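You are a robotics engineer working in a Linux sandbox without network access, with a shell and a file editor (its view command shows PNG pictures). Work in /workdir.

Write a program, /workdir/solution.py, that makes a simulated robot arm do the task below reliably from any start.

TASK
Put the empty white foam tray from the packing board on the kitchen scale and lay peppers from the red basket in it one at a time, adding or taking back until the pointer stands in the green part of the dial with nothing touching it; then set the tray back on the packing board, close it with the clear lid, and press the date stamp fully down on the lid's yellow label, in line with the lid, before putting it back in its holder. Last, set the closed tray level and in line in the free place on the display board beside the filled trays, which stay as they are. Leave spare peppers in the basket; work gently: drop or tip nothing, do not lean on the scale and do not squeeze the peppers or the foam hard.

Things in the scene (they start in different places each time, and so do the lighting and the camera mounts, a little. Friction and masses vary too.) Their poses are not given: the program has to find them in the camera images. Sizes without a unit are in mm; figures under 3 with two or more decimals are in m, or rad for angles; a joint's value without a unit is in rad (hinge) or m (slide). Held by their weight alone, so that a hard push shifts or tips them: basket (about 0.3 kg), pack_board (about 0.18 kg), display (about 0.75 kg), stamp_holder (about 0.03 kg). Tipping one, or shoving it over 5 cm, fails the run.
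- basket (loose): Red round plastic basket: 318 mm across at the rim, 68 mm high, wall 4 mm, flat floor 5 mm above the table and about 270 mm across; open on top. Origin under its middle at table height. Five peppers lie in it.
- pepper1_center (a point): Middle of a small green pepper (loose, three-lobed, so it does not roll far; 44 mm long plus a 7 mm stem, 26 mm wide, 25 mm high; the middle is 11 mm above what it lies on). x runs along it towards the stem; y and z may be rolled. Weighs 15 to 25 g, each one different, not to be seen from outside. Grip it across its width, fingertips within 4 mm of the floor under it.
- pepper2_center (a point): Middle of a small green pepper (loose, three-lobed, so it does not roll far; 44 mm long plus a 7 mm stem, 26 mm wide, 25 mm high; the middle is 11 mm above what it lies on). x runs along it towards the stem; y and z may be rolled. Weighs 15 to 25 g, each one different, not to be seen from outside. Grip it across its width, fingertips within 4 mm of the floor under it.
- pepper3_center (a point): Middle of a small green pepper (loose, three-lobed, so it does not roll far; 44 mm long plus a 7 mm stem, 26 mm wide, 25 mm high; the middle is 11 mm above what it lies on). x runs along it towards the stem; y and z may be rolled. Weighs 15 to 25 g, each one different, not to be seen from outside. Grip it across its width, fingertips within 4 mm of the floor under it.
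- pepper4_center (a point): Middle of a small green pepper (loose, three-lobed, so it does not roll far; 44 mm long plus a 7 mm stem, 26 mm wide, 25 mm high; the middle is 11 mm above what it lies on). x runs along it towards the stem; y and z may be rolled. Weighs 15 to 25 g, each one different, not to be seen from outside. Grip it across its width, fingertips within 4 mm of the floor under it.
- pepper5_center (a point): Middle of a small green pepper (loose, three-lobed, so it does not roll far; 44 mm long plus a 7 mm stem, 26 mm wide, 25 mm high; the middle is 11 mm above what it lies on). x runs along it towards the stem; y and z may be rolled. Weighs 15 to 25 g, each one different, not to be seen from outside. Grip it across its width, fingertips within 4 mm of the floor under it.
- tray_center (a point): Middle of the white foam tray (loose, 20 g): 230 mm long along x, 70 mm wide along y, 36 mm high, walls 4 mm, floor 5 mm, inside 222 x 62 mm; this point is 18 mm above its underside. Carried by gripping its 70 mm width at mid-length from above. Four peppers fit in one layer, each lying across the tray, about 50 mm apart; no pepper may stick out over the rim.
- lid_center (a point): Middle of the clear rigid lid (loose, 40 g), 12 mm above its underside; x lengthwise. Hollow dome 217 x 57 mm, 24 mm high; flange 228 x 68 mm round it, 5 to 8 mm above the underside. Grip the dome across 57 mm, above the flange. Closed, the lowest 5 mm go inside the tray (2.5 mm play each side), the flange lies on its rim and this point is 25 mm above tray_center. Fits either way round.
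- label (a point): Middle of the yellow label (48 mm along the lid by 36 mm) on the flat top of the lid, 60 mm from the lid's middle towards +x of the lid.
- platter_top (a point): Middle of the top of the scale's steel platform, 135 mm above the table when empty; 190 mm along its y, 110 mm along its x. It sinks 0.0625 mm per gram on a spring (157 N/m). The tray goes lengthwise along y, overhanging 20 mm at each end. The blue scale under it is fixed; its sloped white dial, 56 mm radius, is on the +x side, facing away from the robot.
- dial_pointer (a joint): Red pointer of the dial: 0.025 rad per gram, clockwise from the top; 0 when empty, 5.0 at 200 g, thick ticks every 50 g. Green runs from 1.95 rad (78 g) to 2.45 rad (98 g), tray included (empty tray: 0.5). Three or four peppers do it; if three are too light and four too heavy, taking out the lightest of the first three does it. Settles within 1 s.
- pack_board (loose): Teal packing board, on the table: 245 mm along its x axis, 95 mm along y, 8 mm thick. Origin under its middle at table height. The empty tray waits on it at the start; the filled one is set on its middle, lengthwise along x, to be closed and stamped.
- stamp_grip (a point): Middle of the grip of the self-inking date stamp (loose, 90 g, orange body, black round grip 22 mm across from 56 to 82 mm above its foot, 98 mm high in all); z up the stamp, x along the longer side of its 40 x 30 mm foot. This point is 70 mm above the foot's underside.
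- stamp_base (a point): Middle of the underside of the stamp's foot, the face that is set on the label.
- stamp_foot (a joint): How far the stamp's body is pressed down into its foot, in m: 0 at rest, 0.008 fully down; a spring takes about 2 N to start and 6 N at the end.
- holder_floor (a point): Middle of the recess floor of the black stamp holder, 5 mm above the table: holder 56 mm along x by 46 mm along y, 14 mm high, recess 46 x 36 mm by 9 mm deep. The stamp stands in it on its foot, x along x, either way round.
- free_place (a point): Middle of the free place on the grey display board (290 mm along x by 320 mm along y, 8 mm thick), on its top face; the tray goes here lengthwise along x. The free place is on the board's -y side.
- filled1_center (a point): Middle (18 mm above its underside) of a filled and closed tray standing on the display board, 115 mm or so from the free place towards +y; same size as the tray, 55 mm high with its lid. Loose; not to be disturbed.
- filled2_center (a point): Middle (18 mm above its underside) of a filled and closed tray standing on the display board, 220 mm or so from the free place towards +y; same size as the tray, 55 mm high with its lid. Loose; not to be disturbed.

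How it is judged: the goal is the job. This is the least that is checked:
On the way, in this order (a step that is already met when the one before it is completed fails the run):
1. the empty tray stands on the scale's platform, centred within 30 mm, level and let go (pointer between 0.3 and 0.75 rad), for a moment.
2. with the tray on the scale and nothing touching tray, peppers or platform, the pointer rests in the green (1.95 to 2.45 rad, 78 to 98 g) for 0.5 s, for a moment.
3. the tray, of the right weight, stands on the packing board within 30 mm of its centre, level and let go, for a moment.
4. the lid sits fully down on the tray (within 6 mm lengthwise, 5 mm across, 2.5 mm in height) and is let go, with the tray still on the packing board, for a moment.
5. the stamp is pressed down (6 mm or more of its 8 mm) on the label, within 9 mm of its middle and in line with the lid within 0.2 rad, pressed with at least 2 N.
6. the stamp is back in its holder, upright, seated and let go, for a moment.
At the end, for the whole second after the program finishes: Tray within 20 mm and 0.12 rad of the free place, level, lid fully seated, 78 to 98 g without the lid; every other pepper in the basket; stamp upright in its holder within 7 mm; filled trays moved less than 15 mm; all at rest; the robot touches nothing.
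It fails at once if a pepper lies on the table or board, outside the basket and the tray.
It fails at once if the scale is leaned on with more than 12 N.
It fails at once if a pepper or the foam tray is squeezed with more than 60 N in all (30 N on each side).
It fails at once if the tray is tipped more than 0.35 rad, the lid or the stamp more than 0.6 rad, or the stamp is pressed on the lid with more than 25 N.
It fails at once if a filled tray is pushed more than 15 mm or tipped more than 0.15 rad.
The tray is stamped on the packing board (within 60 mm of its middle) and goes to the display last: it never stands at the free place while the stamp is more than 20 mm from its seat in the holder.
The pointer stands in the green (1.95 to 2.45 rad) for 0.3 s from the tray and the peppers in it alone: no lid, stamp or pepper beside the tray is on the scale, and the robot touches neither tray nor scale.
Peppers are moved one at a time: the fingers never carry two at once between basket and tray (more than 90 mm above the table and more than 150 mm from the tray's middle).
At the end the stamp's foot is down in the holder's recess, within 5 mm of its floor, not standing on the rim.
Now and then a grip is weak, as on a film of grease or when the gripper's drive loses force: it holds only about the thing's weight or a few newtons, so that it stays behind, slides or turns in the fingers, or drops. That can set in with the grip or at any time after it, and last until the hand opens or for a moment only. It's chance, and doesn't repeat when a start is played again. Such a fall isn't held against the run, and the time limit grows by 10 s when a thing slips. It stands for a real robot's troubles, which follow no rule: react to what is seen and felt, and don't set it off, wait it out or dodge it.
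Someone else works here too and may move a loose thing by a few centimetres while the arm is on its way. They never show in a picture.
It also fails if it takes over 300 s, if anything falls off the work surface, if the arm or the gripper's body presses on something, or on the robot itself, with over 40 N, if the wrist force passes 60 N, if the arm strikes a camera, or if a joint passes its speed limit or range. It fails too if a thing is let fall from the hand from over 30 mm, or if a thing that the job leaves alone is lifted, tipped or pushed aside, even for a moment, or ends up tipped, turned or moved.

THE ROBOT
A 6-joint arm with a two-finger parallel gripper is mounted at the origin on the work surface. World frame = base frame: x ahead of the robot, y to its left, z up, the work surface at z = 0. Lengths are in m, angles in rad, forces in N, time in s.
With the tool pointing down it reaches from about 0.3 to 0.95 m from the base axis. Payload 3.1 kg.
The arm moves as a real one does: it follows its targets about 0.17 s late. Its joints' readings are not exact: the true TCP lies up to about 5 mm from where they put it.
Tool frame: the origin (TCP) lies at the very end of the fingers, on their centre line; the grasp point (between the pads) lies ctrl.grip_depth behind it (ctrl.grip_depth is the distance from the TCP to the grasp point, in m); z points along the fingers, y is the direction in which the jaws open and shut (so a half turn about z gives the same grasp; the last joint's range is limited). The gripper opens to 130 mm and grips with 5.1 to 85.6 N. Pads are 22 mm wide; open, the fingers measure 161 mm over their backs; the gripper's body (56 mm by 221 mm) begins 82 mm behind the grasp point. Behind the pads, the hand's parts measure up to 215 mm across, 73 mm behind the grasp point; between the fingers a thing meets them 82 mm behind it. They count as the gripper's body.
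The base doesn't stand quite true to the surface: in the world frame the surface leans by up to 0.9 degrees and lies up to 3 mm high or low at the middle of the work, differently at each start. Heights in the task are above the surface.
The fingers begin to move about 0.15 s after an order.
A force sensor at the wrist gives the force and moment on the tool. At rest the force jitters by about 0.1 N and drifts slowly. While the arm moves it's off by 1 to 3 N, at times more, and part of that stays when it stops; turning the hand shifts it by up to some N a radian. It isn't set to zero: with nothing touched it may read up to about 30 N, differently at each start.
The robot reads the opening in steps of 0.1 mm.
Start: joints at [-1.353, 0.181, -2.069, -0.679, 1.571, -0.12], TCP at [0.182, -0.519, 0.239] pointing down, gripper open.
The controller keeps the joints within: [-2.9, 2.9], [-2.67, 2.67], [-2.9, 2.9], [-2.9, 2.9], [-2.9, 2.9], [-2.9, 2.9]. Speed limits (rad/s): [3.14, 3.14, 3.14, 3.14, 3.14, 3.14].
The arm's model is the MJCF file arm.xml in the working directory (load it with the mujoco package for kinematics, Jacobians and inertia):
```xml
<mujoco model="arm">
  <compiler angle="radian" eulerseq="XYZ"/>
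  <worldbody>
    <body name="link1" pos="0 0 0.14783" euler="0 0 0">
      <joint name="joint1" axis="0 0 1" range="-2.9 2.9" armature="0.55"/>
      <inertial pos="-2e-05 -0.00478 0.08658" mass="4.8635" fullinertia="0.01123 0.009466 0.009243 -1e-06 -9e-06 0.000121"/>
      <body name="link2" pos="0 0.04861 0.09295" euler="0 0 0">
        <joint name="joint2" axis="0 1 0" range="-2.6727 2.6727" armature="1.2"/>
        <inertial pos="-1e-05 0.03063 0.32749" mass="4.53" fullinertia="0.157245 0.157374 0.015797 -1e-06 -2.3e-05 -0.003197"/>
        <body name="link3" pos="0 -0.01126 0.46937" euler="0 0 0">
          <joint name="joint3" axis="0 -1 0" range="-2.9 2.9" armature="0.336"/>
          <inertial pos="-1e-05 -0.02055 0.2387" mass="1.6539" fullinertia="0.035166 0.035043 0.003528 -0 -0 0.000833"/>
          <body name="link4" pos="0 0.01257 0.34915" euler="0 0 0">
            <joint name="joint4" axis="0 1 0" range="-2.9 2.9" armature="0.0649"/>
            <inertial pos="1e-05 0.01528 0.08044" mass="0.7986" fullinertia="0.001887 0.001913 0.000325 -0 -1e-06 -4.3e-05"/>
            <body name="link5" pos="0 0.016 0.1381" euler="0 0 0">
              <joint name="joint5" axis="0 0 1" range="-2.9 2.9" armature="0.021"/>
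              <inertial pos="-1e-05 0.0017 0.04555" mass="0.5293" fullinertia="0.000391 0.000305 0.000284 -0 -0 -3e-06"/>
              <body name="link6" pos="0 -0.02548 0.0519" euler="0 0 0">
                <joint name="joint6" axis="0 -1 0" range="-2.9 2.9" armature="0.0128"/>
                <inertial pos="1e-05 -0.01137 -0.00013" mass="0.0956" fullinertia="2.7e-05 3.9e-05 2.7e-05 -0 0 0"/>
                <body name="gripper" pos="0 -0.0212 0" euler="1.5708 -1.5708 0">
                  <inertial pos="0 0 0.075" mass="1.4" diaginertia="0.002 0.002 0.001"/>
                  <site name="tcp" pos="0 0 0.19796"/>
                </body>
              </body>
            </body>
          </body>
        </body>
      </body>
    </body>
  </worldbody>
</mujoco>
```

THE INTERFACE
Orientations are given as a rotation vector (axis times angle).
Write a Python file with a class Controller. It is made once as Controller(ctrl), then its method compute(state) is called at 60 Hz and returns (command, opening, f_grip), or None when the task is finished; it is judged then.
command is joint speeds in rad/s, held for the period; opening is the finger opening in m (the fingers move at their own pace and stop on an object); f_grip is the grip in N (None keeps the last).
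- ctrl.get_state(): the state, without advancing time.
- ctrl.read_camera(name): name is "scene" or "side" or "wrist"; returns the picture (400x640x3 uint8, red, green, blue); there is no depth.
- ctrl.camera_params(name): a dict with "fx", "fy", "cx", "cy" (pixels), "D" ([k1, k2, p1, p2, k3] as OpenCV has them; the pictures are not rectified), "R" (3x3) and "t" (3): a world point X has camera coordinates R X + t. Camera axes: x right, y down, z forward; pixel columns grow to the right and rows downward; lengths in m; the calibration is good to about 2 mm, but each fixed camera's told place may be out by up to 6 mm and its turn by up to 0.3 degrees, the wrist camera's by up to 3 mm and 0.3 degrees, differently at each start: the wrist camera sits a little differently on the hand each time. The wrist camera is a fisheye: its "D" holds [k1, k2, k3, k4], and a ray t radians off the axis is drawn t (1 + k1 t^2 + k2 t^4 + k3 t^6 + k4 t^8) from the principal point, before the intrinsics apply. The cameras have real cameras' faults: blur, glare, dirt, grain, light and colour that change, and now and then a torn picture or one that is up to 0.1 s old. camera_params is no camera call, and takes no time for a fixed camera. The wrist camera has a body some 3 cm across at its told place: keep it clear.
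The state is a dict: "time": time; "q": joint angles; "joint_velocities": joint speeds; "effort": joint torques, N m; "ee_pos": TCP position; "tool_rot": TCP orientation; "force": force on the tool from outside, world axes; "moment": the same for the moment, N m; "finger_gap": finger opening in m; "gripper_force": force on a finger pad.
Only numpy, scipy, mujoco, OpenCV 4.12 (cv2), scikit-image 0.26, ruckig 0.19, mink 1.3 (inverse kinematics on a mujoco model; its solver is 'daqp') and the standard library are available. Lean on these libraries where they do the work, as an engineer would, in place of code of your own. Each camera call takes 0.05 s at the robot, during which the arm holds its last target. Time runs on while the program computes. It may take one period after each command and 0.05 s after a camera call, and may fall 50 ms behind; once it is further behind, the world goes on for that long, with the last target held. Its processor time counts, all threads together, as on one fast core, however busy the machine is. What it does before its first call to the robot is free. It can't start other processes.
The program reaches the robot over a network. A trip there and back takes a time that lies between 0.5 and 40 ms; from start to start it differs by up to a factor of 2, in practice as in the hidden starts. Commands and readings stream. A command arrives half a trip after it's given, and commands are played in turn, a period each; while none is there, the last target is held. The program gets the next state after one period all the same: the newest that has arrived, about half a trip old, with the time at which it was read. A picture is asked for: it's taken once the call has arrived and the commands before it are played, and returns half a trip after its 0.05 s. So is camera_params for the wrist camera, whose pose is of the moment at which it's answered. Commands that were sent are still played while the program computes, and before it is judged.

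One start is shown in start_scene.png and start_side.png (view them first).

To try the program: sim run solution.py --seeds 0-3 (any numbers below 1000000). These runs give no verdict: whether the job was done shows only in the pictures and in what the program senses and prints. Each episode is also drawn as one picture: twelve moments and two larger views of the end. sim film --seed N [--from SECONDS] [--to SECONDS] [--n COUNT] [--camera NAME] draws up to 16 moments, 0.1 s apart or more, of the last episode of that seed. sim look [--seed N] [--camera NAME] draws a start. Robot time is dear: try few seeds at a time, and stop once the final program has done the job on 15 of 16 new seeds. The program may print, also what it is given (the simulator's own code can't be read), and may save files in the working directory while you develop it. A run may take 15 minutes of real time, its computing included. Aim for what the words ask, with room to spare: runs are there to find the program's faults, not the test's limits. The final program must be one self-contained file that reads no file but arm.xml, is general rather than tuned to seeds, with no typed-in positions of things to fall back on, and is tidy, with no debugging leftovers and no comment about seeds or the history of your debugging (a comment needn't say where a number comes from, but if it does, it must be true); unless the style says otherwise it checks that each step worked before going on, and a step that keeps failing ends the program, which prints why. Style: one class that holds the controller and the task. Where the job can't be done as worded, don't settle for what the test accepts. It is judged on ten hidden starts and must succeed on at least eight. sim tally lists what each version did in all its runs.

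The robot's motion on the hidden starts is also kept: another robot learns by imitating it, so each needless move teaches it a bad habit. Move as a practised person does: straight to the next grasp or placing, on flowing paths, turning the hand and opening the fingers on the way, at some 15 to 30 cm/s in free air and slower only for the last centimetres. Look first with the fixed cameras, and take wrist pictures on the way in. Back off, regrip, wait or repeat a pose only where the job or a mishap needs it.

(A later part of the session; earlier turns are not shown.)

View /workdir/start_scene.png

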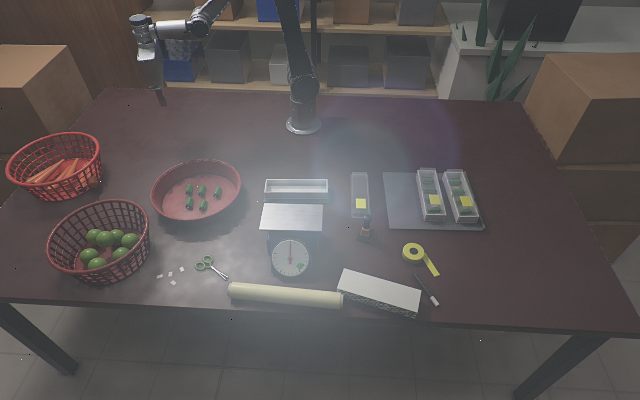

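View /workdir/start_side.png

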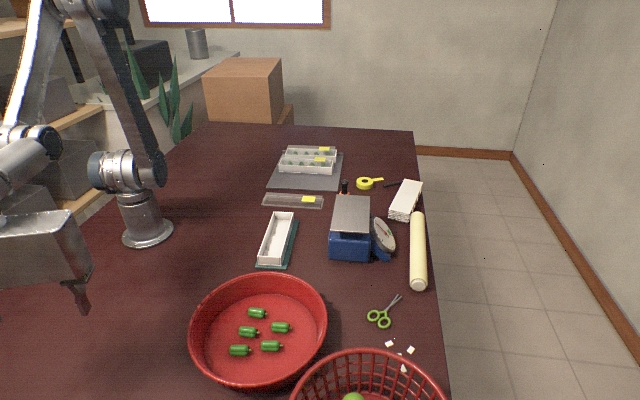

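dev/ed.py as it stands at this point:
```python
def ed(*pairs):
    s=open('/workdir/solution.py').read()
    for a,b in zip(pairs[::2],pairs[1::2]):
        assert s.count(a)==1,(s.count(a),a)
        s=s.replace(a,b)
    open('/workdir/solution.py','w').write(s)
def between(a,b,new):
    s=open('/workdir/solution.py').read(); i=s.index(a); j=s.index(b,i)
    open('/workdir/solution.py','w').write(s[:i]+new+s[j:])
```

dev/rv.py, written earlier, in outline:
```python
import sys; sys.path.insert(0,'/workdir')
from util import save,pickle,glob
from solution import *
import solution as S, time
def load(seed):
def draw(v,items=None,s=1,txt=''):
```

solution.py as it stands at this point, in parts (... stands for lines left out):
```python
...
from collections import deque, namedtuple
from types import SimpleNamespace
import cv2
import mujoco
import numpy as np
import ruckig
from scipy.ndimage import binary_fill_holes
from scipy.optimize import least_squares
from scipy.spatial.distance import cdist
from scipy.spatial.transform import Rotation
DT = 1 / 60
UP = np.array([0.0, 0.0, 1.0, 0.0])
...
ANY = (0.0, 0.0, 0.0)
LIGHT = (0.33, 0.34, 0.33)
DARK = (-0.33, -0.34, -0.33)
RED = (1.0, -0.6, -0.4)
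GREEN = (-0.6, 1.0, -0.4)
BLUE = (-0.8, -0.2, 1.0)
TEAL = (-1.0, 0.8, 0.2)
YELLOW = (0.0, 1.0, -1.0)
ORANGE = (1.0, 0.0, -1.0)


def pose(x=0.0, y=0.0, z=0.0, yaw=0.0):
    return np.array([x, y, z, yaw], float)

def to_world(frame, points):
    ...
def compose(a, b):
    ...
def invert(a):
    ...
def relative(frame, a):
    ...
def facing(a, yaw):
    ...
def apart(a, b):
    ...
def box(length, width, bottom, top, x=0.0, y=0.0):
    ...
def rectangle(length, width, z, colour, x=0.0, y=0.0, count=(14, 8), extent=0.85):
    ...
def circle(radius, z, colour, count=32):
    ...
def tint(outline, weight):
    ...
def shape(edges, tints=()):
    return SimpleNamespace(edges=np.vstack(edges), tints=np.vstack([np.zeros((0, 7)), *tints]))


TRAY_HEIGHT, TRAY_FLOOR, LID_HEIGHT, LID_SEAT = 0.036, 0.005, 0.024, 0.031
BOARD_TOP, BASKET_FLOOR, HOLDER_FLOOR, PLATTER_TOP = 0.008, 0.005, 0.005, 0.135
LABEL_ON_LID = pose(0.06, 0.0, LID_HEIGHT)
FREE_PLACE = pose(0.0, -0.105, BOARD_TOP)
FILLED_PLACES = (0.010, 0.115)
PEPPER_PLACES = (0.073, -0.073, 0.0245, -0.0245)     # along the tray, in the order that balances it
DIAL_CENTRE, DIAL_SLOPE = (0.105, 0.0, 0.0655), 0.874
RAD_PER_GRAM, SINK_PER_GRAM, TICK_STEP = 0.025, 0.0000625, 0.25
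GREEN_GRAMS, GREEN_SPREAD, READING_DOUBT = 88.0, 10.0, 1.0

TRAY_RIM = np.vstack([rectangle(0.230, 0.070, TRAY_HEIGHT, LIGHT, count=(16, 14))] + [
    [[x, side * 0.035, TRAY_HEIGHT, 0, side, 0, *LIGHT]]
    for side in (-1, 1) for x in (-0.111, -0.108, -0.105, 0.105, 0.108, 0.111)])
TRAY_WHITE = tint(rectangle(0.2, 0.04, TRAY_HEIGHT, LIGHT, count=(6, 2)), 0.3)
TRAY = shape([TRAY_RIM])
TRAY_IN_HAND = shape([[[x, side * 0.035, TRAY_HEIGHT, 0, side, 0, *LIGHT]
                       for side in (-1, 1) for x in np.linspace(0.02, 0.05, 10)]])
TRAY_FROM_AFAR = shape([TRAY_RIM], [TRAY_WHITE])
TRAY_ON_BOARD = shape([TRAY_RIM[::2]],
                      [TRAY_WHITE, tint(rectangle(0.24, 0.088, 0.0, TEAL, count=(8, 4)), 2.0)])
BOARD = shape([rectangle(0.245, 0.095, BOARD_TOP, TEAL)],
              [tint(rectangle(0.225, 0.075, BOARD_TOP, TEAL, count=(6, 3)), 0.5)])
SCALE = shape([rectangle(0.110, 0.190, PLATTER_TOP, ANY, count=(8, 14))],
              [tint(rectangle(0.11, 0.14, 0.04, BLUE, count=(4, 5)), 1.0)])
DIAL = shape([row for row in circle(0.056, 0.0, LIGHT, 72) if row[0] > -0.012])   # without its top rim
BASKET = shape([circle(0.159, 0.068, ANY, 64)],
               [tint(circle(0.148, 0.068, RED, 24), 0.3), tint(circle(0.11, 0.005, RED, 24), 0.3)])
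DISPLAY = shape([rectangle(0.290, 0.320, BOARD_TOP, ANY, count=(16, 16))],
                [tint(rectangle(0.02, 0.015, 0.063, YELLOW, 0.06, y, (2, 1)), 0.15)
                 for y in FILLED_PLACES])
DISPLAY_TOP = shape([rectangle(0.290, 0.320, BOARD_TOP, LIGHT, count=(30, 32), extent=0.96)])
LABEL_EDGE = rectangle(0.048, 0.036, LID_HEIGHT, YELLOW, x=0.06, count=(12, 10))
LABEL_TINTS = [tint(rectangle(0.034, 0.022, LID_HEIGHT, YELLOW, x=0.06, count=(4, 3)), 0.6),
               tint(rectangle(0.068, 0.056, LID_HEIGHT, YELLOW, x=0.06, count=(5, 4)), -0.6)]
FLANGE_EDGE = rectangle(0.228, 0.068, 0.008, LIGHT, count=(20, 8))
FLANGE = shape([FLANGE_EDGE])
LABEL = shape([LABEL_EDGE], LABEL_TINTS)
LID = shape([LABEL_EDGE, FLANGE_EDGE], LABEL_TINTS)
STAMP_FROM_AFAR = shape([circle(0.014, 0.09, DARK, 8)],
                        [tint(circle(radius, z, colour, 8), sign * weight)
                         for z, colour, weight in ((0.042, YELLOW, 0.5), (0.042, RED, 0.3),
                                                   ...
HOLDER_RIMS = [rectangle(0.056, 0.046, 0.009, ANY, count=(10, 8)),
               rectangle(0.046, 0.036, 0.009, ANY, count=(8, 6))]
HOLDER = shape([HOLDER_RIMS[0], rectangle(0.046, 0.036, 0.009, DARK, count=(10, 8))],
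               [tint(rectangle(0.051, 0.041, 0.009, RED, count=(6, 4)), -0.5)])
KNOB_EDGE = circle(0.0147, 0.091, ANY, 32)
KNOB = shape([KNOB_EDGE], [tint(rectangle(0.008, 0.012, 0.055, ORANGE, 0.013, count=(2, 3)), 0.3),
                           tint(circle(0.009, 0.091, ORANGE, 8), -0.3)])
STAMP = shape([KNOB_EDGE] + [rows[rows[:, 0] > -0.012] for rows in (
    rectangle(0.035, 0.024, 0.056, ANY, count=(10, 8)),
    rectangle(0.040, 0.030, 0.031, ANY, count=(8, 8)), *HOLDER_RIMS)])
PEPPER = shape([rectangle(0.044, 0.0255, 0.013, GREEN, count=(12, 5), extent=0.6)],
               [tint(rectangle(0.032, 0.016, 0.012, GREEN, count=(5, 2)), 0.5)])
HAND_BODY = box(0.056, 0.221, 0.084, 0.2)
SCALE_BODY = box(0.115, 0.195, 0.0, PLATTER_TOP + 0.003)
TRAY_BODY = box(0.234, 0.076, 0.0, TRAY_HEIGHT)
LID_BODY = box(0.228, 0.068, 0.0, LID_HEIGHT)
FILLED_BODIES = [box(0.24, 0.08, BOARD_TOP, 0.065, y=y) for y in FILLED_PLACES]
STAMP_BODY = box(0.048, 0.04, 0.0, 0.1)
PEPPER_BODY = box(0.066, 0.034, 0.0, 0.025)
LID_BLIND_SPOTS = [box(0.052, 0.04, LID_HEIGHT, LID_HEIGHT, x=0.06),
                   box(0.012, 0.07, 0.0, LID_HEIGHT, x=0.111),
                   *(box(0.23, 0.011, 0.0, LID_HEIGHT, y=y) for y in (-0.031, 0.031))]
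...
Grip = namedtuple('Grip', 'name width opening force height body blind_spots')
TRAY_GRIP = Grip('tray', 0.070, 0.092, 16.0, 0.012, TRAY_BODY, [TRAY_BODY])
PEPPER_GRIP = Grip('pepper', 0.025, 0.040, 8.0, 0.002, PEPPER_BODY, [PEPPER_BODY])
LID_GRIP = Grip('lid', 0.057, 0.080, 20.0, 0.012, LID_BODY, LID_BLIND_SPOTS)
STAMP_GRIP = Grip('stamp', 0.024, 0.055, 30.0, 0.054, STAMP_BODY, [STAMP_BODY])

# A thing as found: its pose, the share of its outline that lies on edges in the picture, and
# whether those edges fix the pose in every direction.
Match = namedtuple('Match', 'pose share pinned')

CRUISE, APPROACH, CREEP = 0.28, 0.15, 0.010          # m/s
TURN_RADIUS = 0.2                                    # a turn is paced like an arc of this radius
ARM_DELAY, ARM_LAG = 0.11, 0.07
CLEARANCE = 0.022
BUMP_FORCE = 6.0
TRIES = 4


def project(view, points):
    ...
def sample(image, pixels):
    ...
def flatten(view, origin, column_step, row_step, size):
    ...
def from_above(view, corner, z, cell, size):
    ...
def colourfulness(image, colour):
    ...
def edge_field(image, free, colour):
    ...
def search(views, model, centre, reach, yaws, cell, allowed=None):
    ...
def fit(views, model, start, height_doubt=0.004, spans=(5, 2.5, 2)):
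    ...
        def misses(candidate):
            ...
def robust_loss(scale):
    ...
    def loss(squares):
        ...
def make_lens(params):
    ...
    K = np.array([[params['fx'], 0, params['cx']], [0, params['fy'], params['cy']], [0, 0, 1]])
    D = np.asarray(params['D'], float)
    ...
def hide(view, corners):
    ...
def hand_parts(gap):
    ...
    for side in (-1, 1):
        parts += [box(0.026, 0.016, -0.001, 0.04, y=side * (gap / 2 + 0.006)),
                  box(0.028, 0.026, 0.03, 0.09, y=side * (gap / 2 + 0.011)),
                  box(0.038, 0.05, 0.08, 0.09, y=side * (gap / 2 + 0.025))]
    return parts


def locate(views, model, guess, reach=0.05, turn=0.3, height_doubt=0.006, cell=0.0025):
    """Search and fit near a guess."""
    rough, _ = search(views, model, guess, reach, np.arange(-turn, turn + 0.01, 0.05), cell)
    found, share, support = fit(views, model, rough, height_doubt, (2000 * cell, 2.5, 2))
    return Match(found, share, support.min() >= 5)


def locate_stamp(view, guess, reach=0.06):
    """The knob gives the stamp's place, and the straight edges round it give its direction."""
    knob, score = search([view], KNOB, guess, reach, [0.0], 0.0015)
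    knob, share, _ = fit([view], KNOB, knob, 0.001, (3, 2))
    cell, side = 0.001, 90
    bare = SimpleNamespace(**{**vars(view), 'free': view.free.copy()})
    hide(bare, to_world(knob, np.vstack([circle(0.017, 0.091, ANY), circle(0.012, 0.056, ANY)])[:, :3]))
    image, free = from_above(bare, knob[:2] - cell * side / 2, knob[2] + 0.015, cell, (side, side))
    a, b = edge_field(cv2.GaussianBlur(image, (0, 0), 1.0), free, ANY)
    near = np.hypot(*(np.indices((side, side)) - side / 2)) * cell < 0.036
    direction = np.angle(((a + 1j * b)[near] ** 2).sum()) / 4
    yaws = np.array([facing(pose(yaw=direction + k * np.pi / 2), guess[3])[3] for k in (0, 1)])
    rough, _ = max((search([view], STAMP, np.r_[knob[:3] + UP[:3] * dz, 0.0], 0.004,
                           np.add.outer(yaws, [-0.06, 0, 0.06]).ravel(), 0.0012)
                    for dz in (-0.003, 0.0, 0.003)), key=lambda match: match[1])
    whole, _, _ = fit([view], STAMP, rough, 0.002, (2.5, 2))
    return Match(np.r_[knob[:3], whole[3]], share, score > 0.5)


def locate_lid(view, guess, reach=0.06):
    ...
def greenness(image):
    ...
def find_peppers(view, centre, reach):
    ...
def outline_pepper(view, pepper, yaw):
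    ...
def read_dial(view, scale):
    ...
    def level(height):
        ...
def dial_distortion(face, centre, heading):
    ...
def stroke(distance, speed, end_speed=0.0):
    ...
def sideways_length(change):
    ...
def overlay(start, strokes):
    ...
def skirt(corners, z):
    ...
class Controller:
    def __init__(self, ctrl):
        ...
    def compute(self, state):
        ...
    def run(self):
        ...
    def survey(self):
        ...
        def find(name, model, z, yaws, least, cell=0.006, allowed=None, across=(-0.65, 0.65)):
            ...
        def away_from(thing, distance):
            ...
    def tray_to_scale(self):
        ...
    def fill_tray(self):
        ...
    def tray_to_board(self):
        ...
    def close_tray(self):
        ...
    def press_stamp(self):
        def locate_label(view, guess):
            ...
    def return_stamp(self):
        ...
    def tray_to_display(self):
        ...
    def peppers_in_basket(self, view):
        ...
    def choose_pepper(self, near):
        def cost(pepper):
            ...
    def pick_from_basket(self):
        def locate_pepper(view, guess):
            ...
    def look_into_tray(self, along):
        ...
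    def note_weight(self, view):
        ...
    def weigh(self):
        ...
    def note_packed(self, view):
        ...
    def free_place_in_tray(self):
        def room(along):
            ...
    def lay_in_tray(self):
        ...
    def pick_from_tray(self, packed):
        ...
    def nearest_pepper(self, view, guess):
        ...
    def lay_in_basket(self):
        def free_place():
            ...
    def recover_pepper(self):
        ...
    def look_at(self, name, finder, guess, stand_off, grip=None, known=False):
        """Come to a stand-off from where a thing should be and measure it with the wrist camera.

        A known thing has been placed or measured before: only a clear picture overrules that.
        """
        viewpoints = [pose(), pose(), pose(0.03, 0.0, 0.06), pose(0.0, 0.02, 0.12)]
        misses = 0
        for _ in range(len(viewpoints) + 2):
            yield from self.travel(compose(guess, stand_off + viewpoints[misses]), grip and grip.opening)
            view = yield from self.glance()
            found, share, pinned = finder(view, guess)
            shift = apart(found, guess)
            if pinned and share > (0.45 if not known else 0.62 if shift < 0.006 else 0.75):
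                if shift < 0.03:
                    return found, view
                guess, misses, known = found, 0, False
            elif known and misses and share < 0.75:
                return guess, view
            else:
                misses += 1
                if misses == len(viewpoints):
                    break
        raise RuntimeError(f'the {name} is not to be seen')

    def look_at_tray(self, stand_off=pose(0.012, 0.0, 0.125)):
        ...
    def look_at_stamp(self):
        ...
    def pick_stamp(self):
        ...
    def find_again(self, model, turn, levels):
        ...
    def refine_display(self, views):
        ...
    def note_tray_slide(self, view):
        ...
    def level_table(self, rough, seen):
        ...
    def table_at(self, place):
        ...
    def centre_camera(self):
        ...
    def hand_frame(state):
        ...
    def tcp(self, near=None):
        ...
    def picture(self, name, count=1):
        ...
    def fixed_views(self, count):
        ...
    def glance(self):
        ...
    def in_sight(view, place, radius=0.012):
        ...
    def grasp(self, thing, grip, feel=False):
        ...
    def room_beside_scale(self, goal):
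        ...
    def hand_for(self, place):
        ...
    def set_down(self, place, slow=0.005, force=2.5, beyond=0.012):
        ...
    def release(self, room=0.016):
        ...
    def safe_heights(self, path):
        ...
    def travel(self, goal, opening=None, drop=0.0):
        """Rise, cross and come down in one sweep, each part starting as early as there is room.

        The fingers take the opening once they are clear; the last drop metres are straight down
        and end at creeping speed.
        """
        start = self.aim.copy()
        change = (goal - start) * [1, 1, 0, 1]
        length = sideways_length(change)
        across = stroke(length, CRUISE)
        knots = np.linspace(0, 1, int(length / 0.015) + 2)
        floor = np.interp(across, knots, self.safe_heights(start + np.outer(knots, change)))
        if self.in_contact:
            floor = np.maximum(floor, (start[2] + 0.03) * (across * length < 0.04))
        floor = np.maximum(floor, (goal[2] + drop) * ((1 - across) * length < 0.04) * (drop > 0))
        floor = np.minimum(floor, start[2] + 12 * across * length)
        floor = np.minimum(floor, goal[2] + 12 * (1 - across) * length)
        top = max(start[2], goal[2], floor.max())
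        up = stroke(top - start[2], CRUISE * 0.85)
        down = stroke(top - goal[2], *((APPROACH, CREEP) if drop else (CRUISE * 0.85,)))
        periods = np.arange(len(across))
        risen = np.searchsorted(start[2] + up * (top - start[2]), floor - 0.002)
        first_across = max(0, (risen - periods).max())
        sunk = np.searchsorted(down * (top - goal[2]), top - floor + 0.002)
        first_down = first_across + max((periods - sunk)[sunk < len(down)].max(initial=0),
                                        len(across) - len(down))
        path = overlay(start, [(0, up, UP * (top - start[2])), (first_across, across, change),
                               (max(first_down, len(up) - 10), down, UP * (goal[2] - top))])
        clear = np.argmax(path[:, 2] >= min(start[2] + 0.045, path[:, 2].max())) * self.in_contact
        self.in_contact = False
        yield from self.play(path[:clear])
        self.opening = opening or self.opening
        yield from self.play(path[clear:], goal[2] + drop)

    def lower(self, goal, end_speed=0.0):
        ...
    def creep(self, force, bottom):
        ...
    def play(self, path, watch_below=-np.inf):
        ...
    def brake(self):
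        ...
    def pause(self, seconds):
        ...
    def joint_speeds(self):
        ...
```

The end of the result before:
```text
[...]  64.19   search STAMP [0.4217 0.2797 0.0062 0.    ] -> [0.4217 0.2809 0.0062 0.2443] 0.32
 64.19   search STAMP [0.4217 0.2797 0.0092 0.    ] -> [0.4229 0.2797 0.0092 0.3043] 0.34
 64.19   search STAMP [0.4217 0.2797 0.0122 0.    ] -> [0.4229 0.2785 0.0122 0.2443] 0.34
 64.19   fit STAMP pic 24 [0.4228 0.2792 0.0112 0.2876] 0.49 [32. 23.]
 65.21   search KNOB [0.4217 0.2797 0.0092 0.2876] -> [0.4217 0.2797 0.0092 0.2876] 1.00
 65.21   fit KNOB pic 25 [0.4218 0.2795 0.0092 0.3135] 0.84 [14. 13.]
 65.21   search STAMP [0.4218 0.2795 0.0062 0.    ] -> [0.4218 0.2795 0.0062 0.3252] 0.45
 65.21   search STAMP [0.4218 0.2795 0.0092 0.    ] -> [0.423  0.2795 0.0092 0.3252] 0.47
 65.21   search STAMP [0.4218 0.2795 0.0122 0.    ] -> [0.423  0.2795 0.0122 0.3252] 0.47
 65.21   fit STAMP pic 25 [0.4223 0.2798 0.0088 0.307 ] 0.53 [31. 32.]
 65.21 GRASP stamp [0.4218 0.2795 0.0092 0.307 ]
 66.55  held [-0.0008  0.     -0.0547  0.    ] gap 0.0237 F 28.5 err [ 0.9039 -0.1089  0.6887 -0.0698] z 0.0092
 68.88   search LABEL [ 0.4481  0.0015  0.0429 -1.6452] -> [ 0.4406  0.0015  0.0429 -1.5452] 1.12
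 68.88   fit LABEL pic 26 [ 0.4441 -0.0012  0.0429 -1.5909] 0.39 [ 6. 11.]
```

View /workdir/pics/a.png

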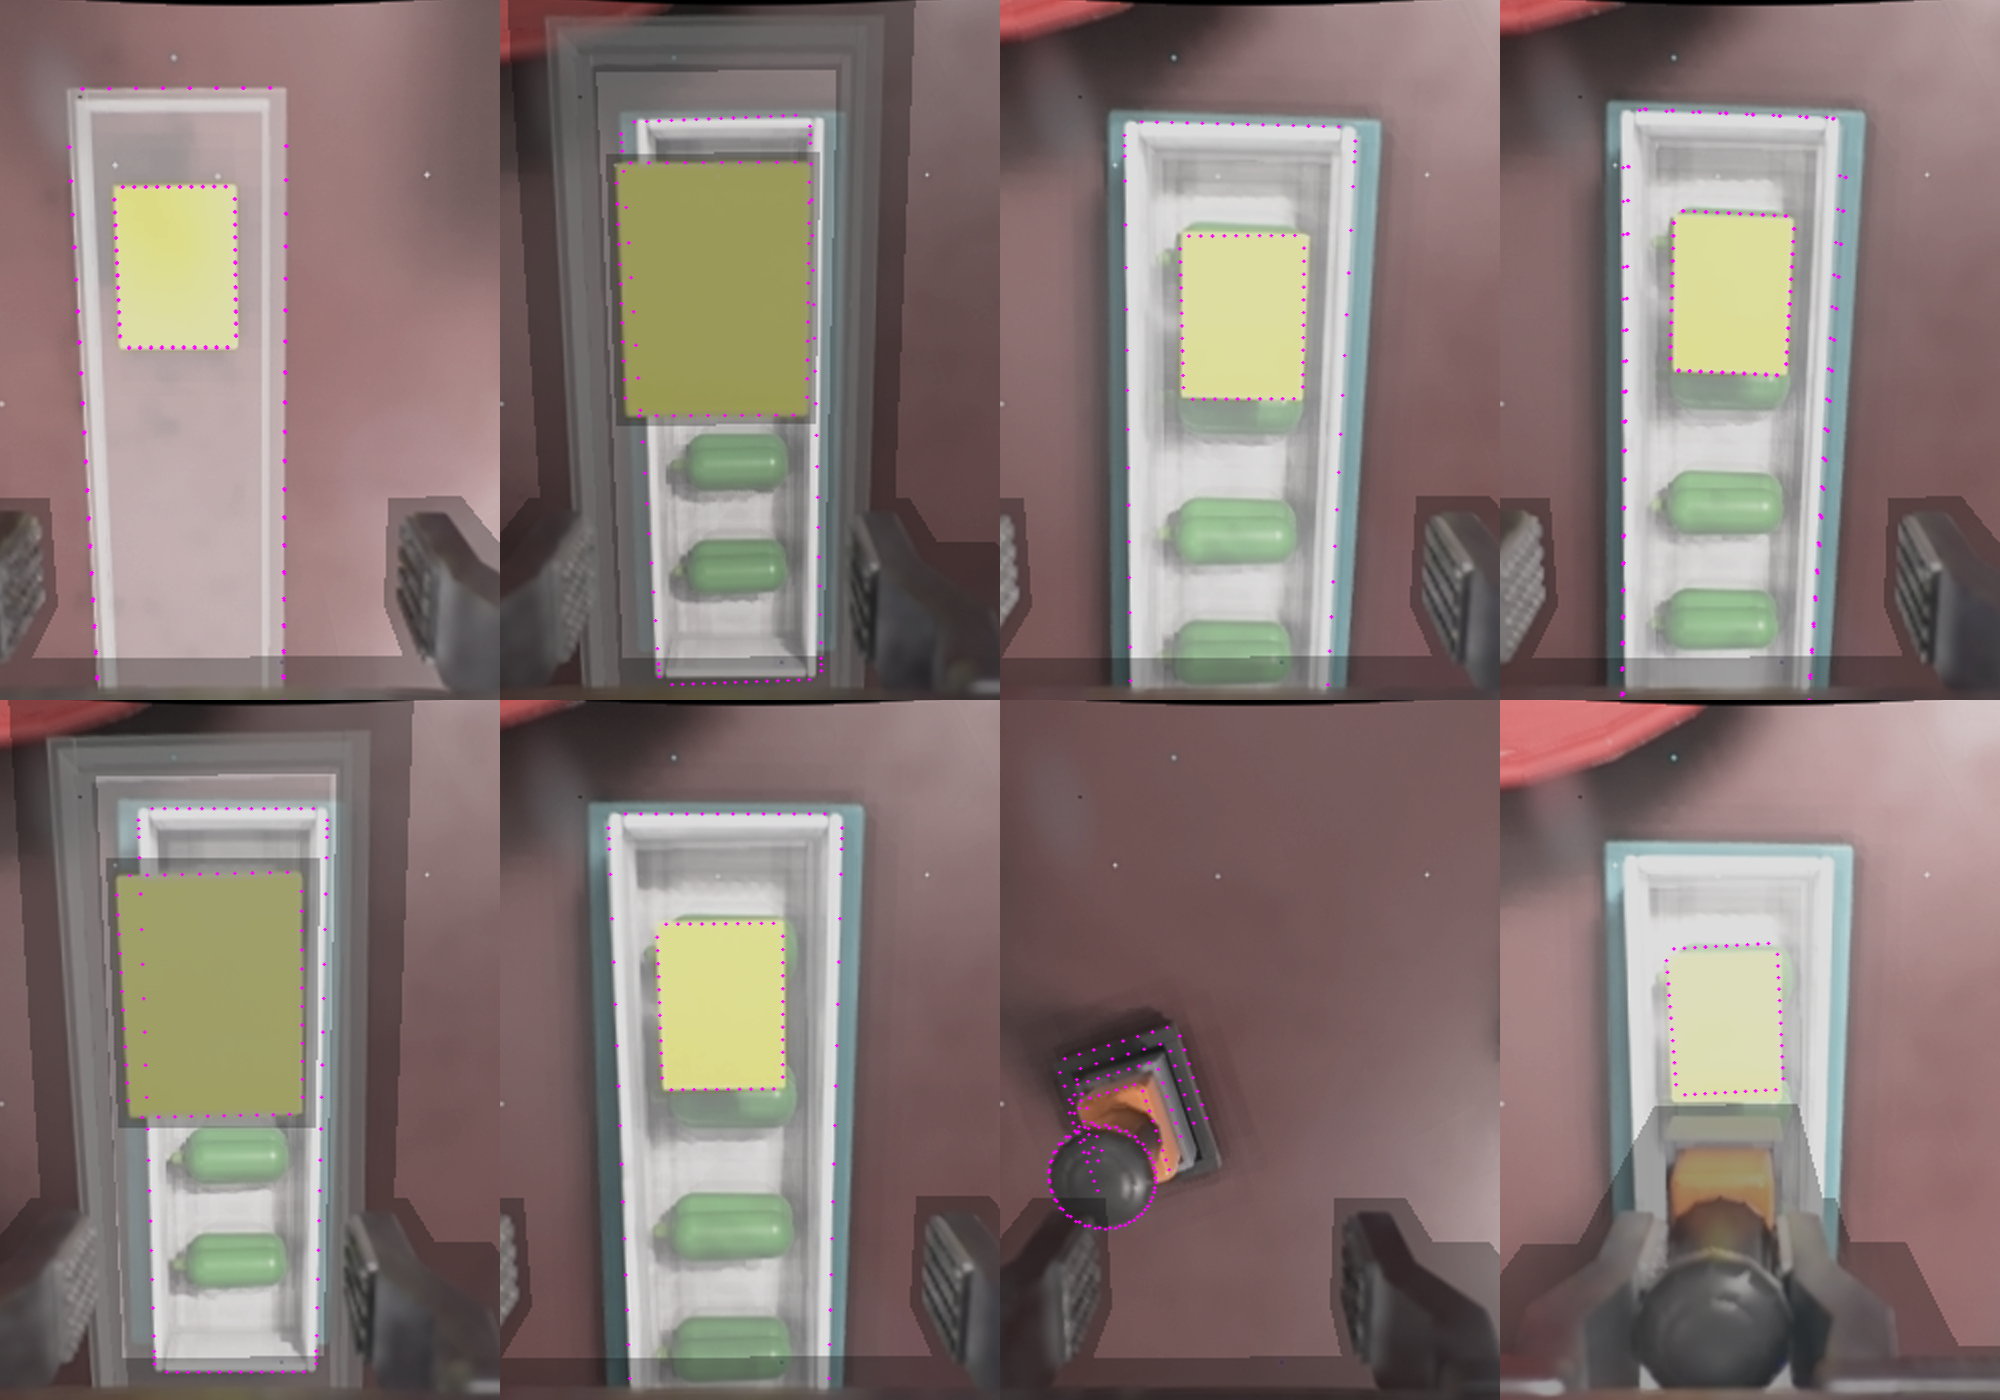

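```bash
cd /workdir/dev; python - <<'E'
from ed import *
between("def locate(views","def locate_stamp",'''def locate(views, model, guess, reach=0.05, turn=0.3, height_doubt=0.006, cell=0.0025):
    """Fit the model from a guess and from the best place round it, and keep the better fit."""
    rough, _ = search(views, model, guess, reach, np.arange(-turn, turn + 0.01, 0.05), cell)
    matches = []
    for start in (guess, rough):
        found, share, support = fit(views, model, start, height_doubt, (2000 * cell, 2.5, 2))
        matches.append(Match(found, share, support.min() >= 5))
    return max(matches, key=lambda match: match.share + 0.2 * match.pinned)


''')
ed("0.62 if shift < 0.006 else 0.75","0.78","known and misses and share < 0.75","known and misses and share < 0.78","(0.45 if not known else 0.78)","(0.78 if known else 0.45)",
"0.28, 0.15, 0.010","0.25, 0.15, 0.010","stroke(top - start[2], CRUISE * 0.85)","stroke(top - start[2], CLIMB)","(CRUISE * 0.85,)","(CLIMB, 0.0)",
"CRUISE, APPROACH, CREEP = 0.25, 0.15, 0.010          # m/s","CRUISE, CLIMB, APPROACH, CREEP = 0.25, 0.19, 0.15, 0.010     # m/s","TURN_RADIUS = 0.2    ","TURN_RADIUS = 0.17   ",
"YELLOW = (0.0, 1.0, -1.0)","YELLOW = (0.5, 0.5, -1.0)\nAMBER = (0.0, 1.0, -1.0)","(0.042, YELLOW, 0.5)","(0.042, AMBER, 0.5)",
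"0.034, 0.022, LID_HEIGHT, YELLOW","0.034, 0.022, LID_HEIGHT, AMBER","0.068, 0.056, LID_HEIGHT, YELLOW","0.068, 0.056, LID_HEIGHT, AMBER","0.063, YELLOW","0.063, AMBER")
E
cat > t9.py <<'E'
from rv import *
np.set_printoptions(precision=0,suppress=True,linewidth=200)
def mk(k,parts,r=.035,e=DARK): return shape([circle(0.014, 0.09, e, 8)],[tint(circle(radius, z, colour, 8), sign * weight*k) for z, colour, weight in parts for radius, sign in ((0.006, 1), (r, -1))])
A=((0.042, AMBER, 0.5), (0.042, RED, 0.3),(0.005, DARK, 0.5), (0.08, DARK, 0.7))
B=((0.044, AMBER, 0.8), (0.044, RED, 0.3),(0.008, DARK, 0.5), (0.07, DARK, 0.4),(0.09,DARK,.4),(0.008,RED,-.3),(0.085,RED,-.3))
M=[mk(1,A),mk(2.5,A),mk(2,B),mk(2,B,e=ANY),mk(4,B)]
for s in sys.argv[1:]:
    pics,_=load(s);V=pics[:2];f={n:(a) for n,a,b in pics[1].fits}
    tr=[a for v in pics for n,a,b in v.fits if n=='KNOB']; tr=tr[0] if tr else pose(.4365,.238)
    y0,y1=f['SCALE'][1]+.11,f['DISPLAY'][1]-.17;L=compose(f['LID'],LABEL_ON_LID);o=[]
    for m in M:
        al=lambda x,y:np.hypot(x-L[0],y-L[1])>.06
        P,sc=search(V,m,pose(.55,(y0+y1)/2,.005),(.27,(y1-y0)/2),[0],.004,al)
        _,s2=search(V,m,pose(.55,(y0+y1)/2,.005),(.27,(y1-y0)/2),[0],.004,lambda x,y:al(x,y)&(np.hypot(x-tr[0],y-tr[1])>.06))
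        o.append('%2d %.1f/%.1f'%(apart(P,tr)*1e3,sc,s2))
    print(s,*o,sep=' | ')
E
python t9.py 0 1 2 3 4 5 6 7 8 9 10
```

```text
0 |  2 1.8/0.7 |  2 3.6/1.2 |  2 3.6/1.4 |  2 3.2/1.2 |  2 6.6/2.4
1 | 15 1.4/0.8 | 15 2.7/1.1 | 15 2.9/0.9 | 18 2.5/1.0 | 19 5.5/1.5
2 | 14 1.4/0.9 | 14 3.1/1.5 | 14 3.4/1.0 | 18 3.2/1.0 | 14 6.6/2.1
3 | 20 0.9/0.8 | 20 2.3/1.1 | 20 2.8/1.0 | 20 2.7/0.9 | 20 5.5/1.9
4 |  4 1.4/0.5 |  4 2.6/0.8 |  9 2.6/0.9 |  9 2.3/0.9 |  9 4.8/1.6
5 |  8 1.4/0.6 | 11 2.9/1.1 | 11 3.4/1.0 | 14 3.1/1.1 | 11 6.5/1.9
6 | 10 1.1/0.6 | 11 2.2/0.9 | 15 2.1/0.9 | 15 1.9/0.8 | 15 3.9/1.6
7 |  8 0.8/0.5 |  8 1.9/0.9 |  9 2.0/0.9 | 13 1.8/1.0 | 13 3.9/1.8
8 | 33 1.1/0.5 | 33 2.1/0.7 | 33 2.4/0.9 | 17 2.2/1.0 | 28 4.3/1.8
9 |  9 1.1/0.6 |  4 2.2/0.8 |  8 2.5/1.0 |  8 2.2/1.2 |  8 4.7/1.9
10 |  5 1.0/0.5 |  9 2.1/0.8 | 17 2.2/0.9 | 21 2.2/0.9 | 17 4.2/1.6
```

```bash
cd /workdir/dev; sed -i "s/        o.append(.*/        Q,_=search(V[:1],m,P,.04,[0],.003);o.append('%2d>%2d %.1f\/%.1f'%(apart(P,tr)*1e3,apart(Q,tr)*1e3,sc,s2))/" t9.py; python t9.py 0 1 2 3 4 5 6 7 8 9 10; sed -n 530,720p ../solution.py
```

```text
0 |  2> 5 1.8/0.7 |  2> 5 3.6/1.2 |  2> 5 3.6/1.4 |  2> 5 3.2/1.2 |  2> 5 6.6/2.4
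1 | 15>23 1.4/0.8 | 15>17 2.7/1.1 | 15>23 2.9/0.9 | 18>26 2.5/1.0 | 19>24 5.5/1.5
2 | 14>20 1.4/0.9 | 14>17 3.1/1.5 | 14>20 3.4/1.0 | 18>18 3.2/1.0 | 14>17 6.6/2.1
3 | 20>21 0.9/0.8 | 20>21 2.3/1.1 | 20>25 2.8/1.0 | 20>21 2.7/0.9 | 20>25 5.5/1.9
4 |  4> 4 1.4/0.5 |  4> 5 2.6/0.8 |  9> 6 2.6/0.9 |  9> 8 2.3/0.9 |  9> 6 4.8/1.6
5 |  8>22 1.4/0.6 | 11>18 2.9/1.1 | 11>15 3.4/1.0 | 14>17 3.1/1.1 | 11>15 6.5/1.9
6 | 10>14 1.1/0.6 | 11>17 2.2/0.9 | 15>18 2.1/0.9 | 15>21 1.9/0.8 | 15>18 3.9/1.6
7 |  8>18 0.8/0.5 |  8>17 1.9/0.9 |  9>17 2.0/0.9 | 13>12 1.8/1.0 | 13>15 3.9/1.8
8 | 33>32 1.1/0.5 | 33>32 2.1/0.7 | 33>32 2.4/0.9 | 17>32 2.2/1.0 | 28>31 4.3/1.8
9 |  9>17 1.1/0.6 |  4>22 2.2/0.8 |  8>17 2.5/1.0 |  8>17 2.2/1.2 |  8>14 4.7/1.9
10 |  5>20 1.0/0.5 |  9>21 2.1/0.8 | 17>20 2.2/0.9 | 21>21 2.2/0.9 | 17>20 4.2/1.6
    count = int(length / 0.025) + 1, int(width / 0.025) + 1
    return np.vstack([rectangle(length, width, z, ANY, x, y, count)[:, :3],
                      np.c_[corners[::2, :2], np.full(4, z)]])


class Controller:
    def __init__(self, ctrl):
        cv2.setNumThreads(1)
        self.ctrl = ctrl
        self.model = mujoco.MjModel.from_xml_path('arm.xml')
        self.data = mujoco.MjData(self.model)
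        self.state = ctrl.get_state()
        self.lenses = {name: make_lens(ctrl.camera_params(name)) for name in ('scene', 'side', 'wrist')}
        wrist, (axes, origin) = self.lenses['wrist'], self.hand_frame(self.state)
        wrist.R, wrist.t = wrist.R @ axes, wrist.R @ origin + wrist.t     # from now on, on the hand

        self.aim = self.tcp(0.0)
        self.velocity = pose()
        self.q_aim, self.q_sent, self.q_due = (np.array(self.state['q']) for _ in range(3))
        self.q_trim = np.zeros(6)
        self.history = deque([(self.state['time'], self.q_aim)], maxlen=30)
        self.forces = deque(maxlen=24)
        self.opening, self.grip_force = self.state['finger_gap'], TRAY_GRIP.force
        self.in_contact = False
        self.held = None
        self.lost = None

        self.scale = self.basket = self.board = self.display = None
        self.tray = self.lid = self.stamp = self.holder = None
        self.floor_felt = self.camera_centred = False
        self.table_spots = []
        self.display_views = []
        self.spare = []
        self.packed = []
        self.taken_back = []
        self.grams = None
        self.task = self.run()

    def compute(self, state):
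        self.state = state
        self.forces.append(state['force'][2])
        before = self.aim.copy()
        try:
            next(self.task)
        except StopIteration:
            return None
        self.velocity = (self.aim - before) / DT
        return self.joint_speeds(), self.opening, self.grip_force

    # ---------------------------------------------------------------- the job

    def run(self):
        for name, step in (('finding the things', self.survey),
                           ('putting the tray on the scale', self.tray_to_scale),
                           ('weighing out the peppers', self.fill_tray),
                           ('putting the tray on the packing board', self.tray_to_board),
                           ('closing the tray', self.close_tray),
                           ('stamping the label', self.press_stamp),
                           ('putting the stamp back', self.return_stamp),
                           ('putting the tray on display', self.tray_to_display)):
            for _ in range(TRIES):
                try:
                    yield from step()
                    break
                except RuntimeError as mishap:
                    reason = mishap
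                print(f"{self.state['time']:.1f} s, {name}: {reason}")
                yield from self.brake()
            else:
                print(f'Stopped: {name} failed {TRIES} times; the last time {reason}.')
                return
        print(f'Done: {self.grams:.1f} g with {len(self.packed)} peppers, closed, stamped and on display.')

    def survey(self):
        """Find everything roughly with the fixed cameras."""
        yield
        views = self.fixed_views(3)
        half_turn = np.arange(-np.pi / 2, np.pi / 2, 0.08)

        def find(name, model, z, yaws, least, cell=0.006, allowed=None, across=(-0.65, 0.65)):
            centre, reach = pose(0.55, np.mean(across), z), (0.27, np.ptp(across) / 2)
            rough, score = search(views, model, centre, reach, yaws, cell, allowed)
            if score < least:
                raise RuntimeError(f'the {name} is not to be seen')
            return rough if model is STAMP_FROM_AFAR else fit(views, model, rough)[0]

        def away_from(thing, distance):
            return lambda x, y: np.hypot(x - thing[0], y - thing[1]) > distance

        self.scale = find('scale', SCALE, 0.0, half_turn, 0.7)
        for view in views:
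            hide(view, to_world(self.scale, SCALE_BODY))
        self.basket = find('basket', BASKET, 0.0, [0.0], 0.9)
        self.display = find('display board', DISPLAY, 0.0, half_turn / 2, 0.55)
        self.tray = facing(find('tray', TRAY_ON_BOARD, BOARD_TOP, half_turn, 0.65,
                                allowed=away_from(self.display, 0.2)), self.aim[3])
        self.board = self.tray - UP * BOARD_TOP
        between = sorted((self.scale[1] + 0.11, self.display[1] - 0.17))
        self.lid = find('lid', LID, 0.0, np.arange(-np.pi, np.pi, 0.08), 0.4, 0.005, across=between)
        self.stamp = find('stamp', STAMP_FROM_AFAR, HOLDER_FLOOR, [0.0], 0.4, 0.004,
                          away_from(compose(self.lid, LABEL_ON_LID), 0.06), between)
        self.spare = max((self.peppers_in_basket(view) for view in views[::-1]), key=len)

    def tray_to_scale(self):
        if not self.held:
            rough = self.tray
            yield from self.look_at_tray()
            if not self.camera_centred:
                self.level_table(rough[2] - BOARD_TOP, self.tray[2] - BOARD_TOP)
            yield from self.grasp(self.tray, TRAY_GRIP)
            if not self.camera_centred:
                self.centre_camera()
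        top = pose(z=PLATTER_TOP - 20 * SINK_PER_GRAM, yaw=np.pi / 2)
        place = facing(compose(self.scale, top), self.aim[3])
        yield from self.travel(self.hand_for(place) + UP * 0.03)
        self.note_tray_slide(self.picture('wrist'))
        yield from self.lower(self.hand_for(place) - UP * 0.002)
        self.tray = yield from self.release()
        self.tray[2] = place[2]

    def fill_tray(self):
        """Add or take back one pepper at a time until the pointer stands in the green."""
        if self.lost is not None:
            yield from self.recover_pepper()
        for _ in range(12):
            if not self.held and len(self.packed) >= 3:
                yield from self.weigh()
                excess = self.grams - GREEN_GRAMS
                astride = [p for p in self.packed if abs(p.place[1]) > 0.014]
                surplus = min(self.packed, key=lambda p: abs(excess - p.grams))
                no_better = excess > 0 and abs(excess - surplus.grams) > excess
                doubt = READING_DOUBT / (1 + len(self.taken_back) + no_better)
                if astride:
                    yield from self.pick_from_tray(astride[0])
                elif abs(excess) < GREEN_SPREAD - doubt:
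                    return
                elif excess > 0:
                    yield from self.pick_from_tray(surplus)
                    yield from self.lay_in_basket()
                    continue
            if not self.held:
                yield from self.pick_from_basket()
            yield from self.lay_in_tray()
        raise RuntimeError('no choice of peppers brought the pointer into the green')

    def tray_to_board(self):
        if not self.held:
            view = yield from self.look_at_tray()
            hide(view, to_world(self.scale, SCALE_BODY))
            hide(view, to_world(self.tray, TRAY_BODY))
            board = locate([view], BOARD, self.board, height_doubt=0.001)
            if board.pinned and board.share > 0.5:
                self.board = board.pose
            yield from self.grasp(self.tray, TRAY_GRIP)
        place = facing(self.board + UP * BOARD_TOP, self.aim[3])
        firm = yield from self.set_down(place)
        self.tray = yield from self.release()
        if not firm or abs(self.tray[2] - place[2]) > 0.003:
            self.tray[2] = place[2]
            yield from self.look_at_tray()
        if apart(self.tray, place) > 0.02:
            raise RuntimeError('the tray stands off the middle of the board')

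    def close_tray(self):
        if not self.held:
            if self.lost is not None:
                self.lid = yield from self.find_again(LID, 2 * np.pi, [self.tray[2] + TRAY_HEIGHT])
            self.lid, view = yield from self.look_at('lid', locate_lid, self.lid, pose(0.01, 0, 0.11), LID_GRIP)
            self.display_views.append(view)
            if not self.table_spots:
                self.table_spots = [self.board, self.lid]
            yield from self.grasp(self.lid, LID_GRIP)
        self.tray = facing(self.tray, (self.tray[3] + self.aim[3]) / 2)
        view = yield from self.look_at_tray(pose(0.0, 0.0, 0.19))
        label = locate([view.bare], LABEL, compose(view.tcp, self.held.offset), 0.02, 0.1)
        if label.pinned and label.share > 0.7:
            seen = relative(view.tcp, label.pose)
            self.held.offset[:2] = (compose(seen, LABEL_ON_LID) - LABEL_ON_LID)[:2]
            if seen[2] < self.held.offset[2] - 0.003:
                self.held.offset[2] = seen[2]
        yield from self.set_down(self.tray + UP * LID_SEAT, slow=0.010, force=3.5)
        self.lid = yield from self.release()
        view = yield from self.look_at_tray()
        seated = self.lid[2] < self.tray[2] + LID_SEAT + 0.0035
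        label = locate([view], LABEL, self.tray + UP * LID_SEAT, height_doubt=0.0005)
        if label.pinned and label.share > 0.55:
            self.lid = label.pose
            misfit = relative(self.tray, compose(self.lid, LABEL_ON_LID)) - LABEL_ON_LID
            seated = np.abs(misfit[:2]).max() < (0.0032 if seated else 0.002)
        if not seated:
            self.lid[2] += 0.003
```

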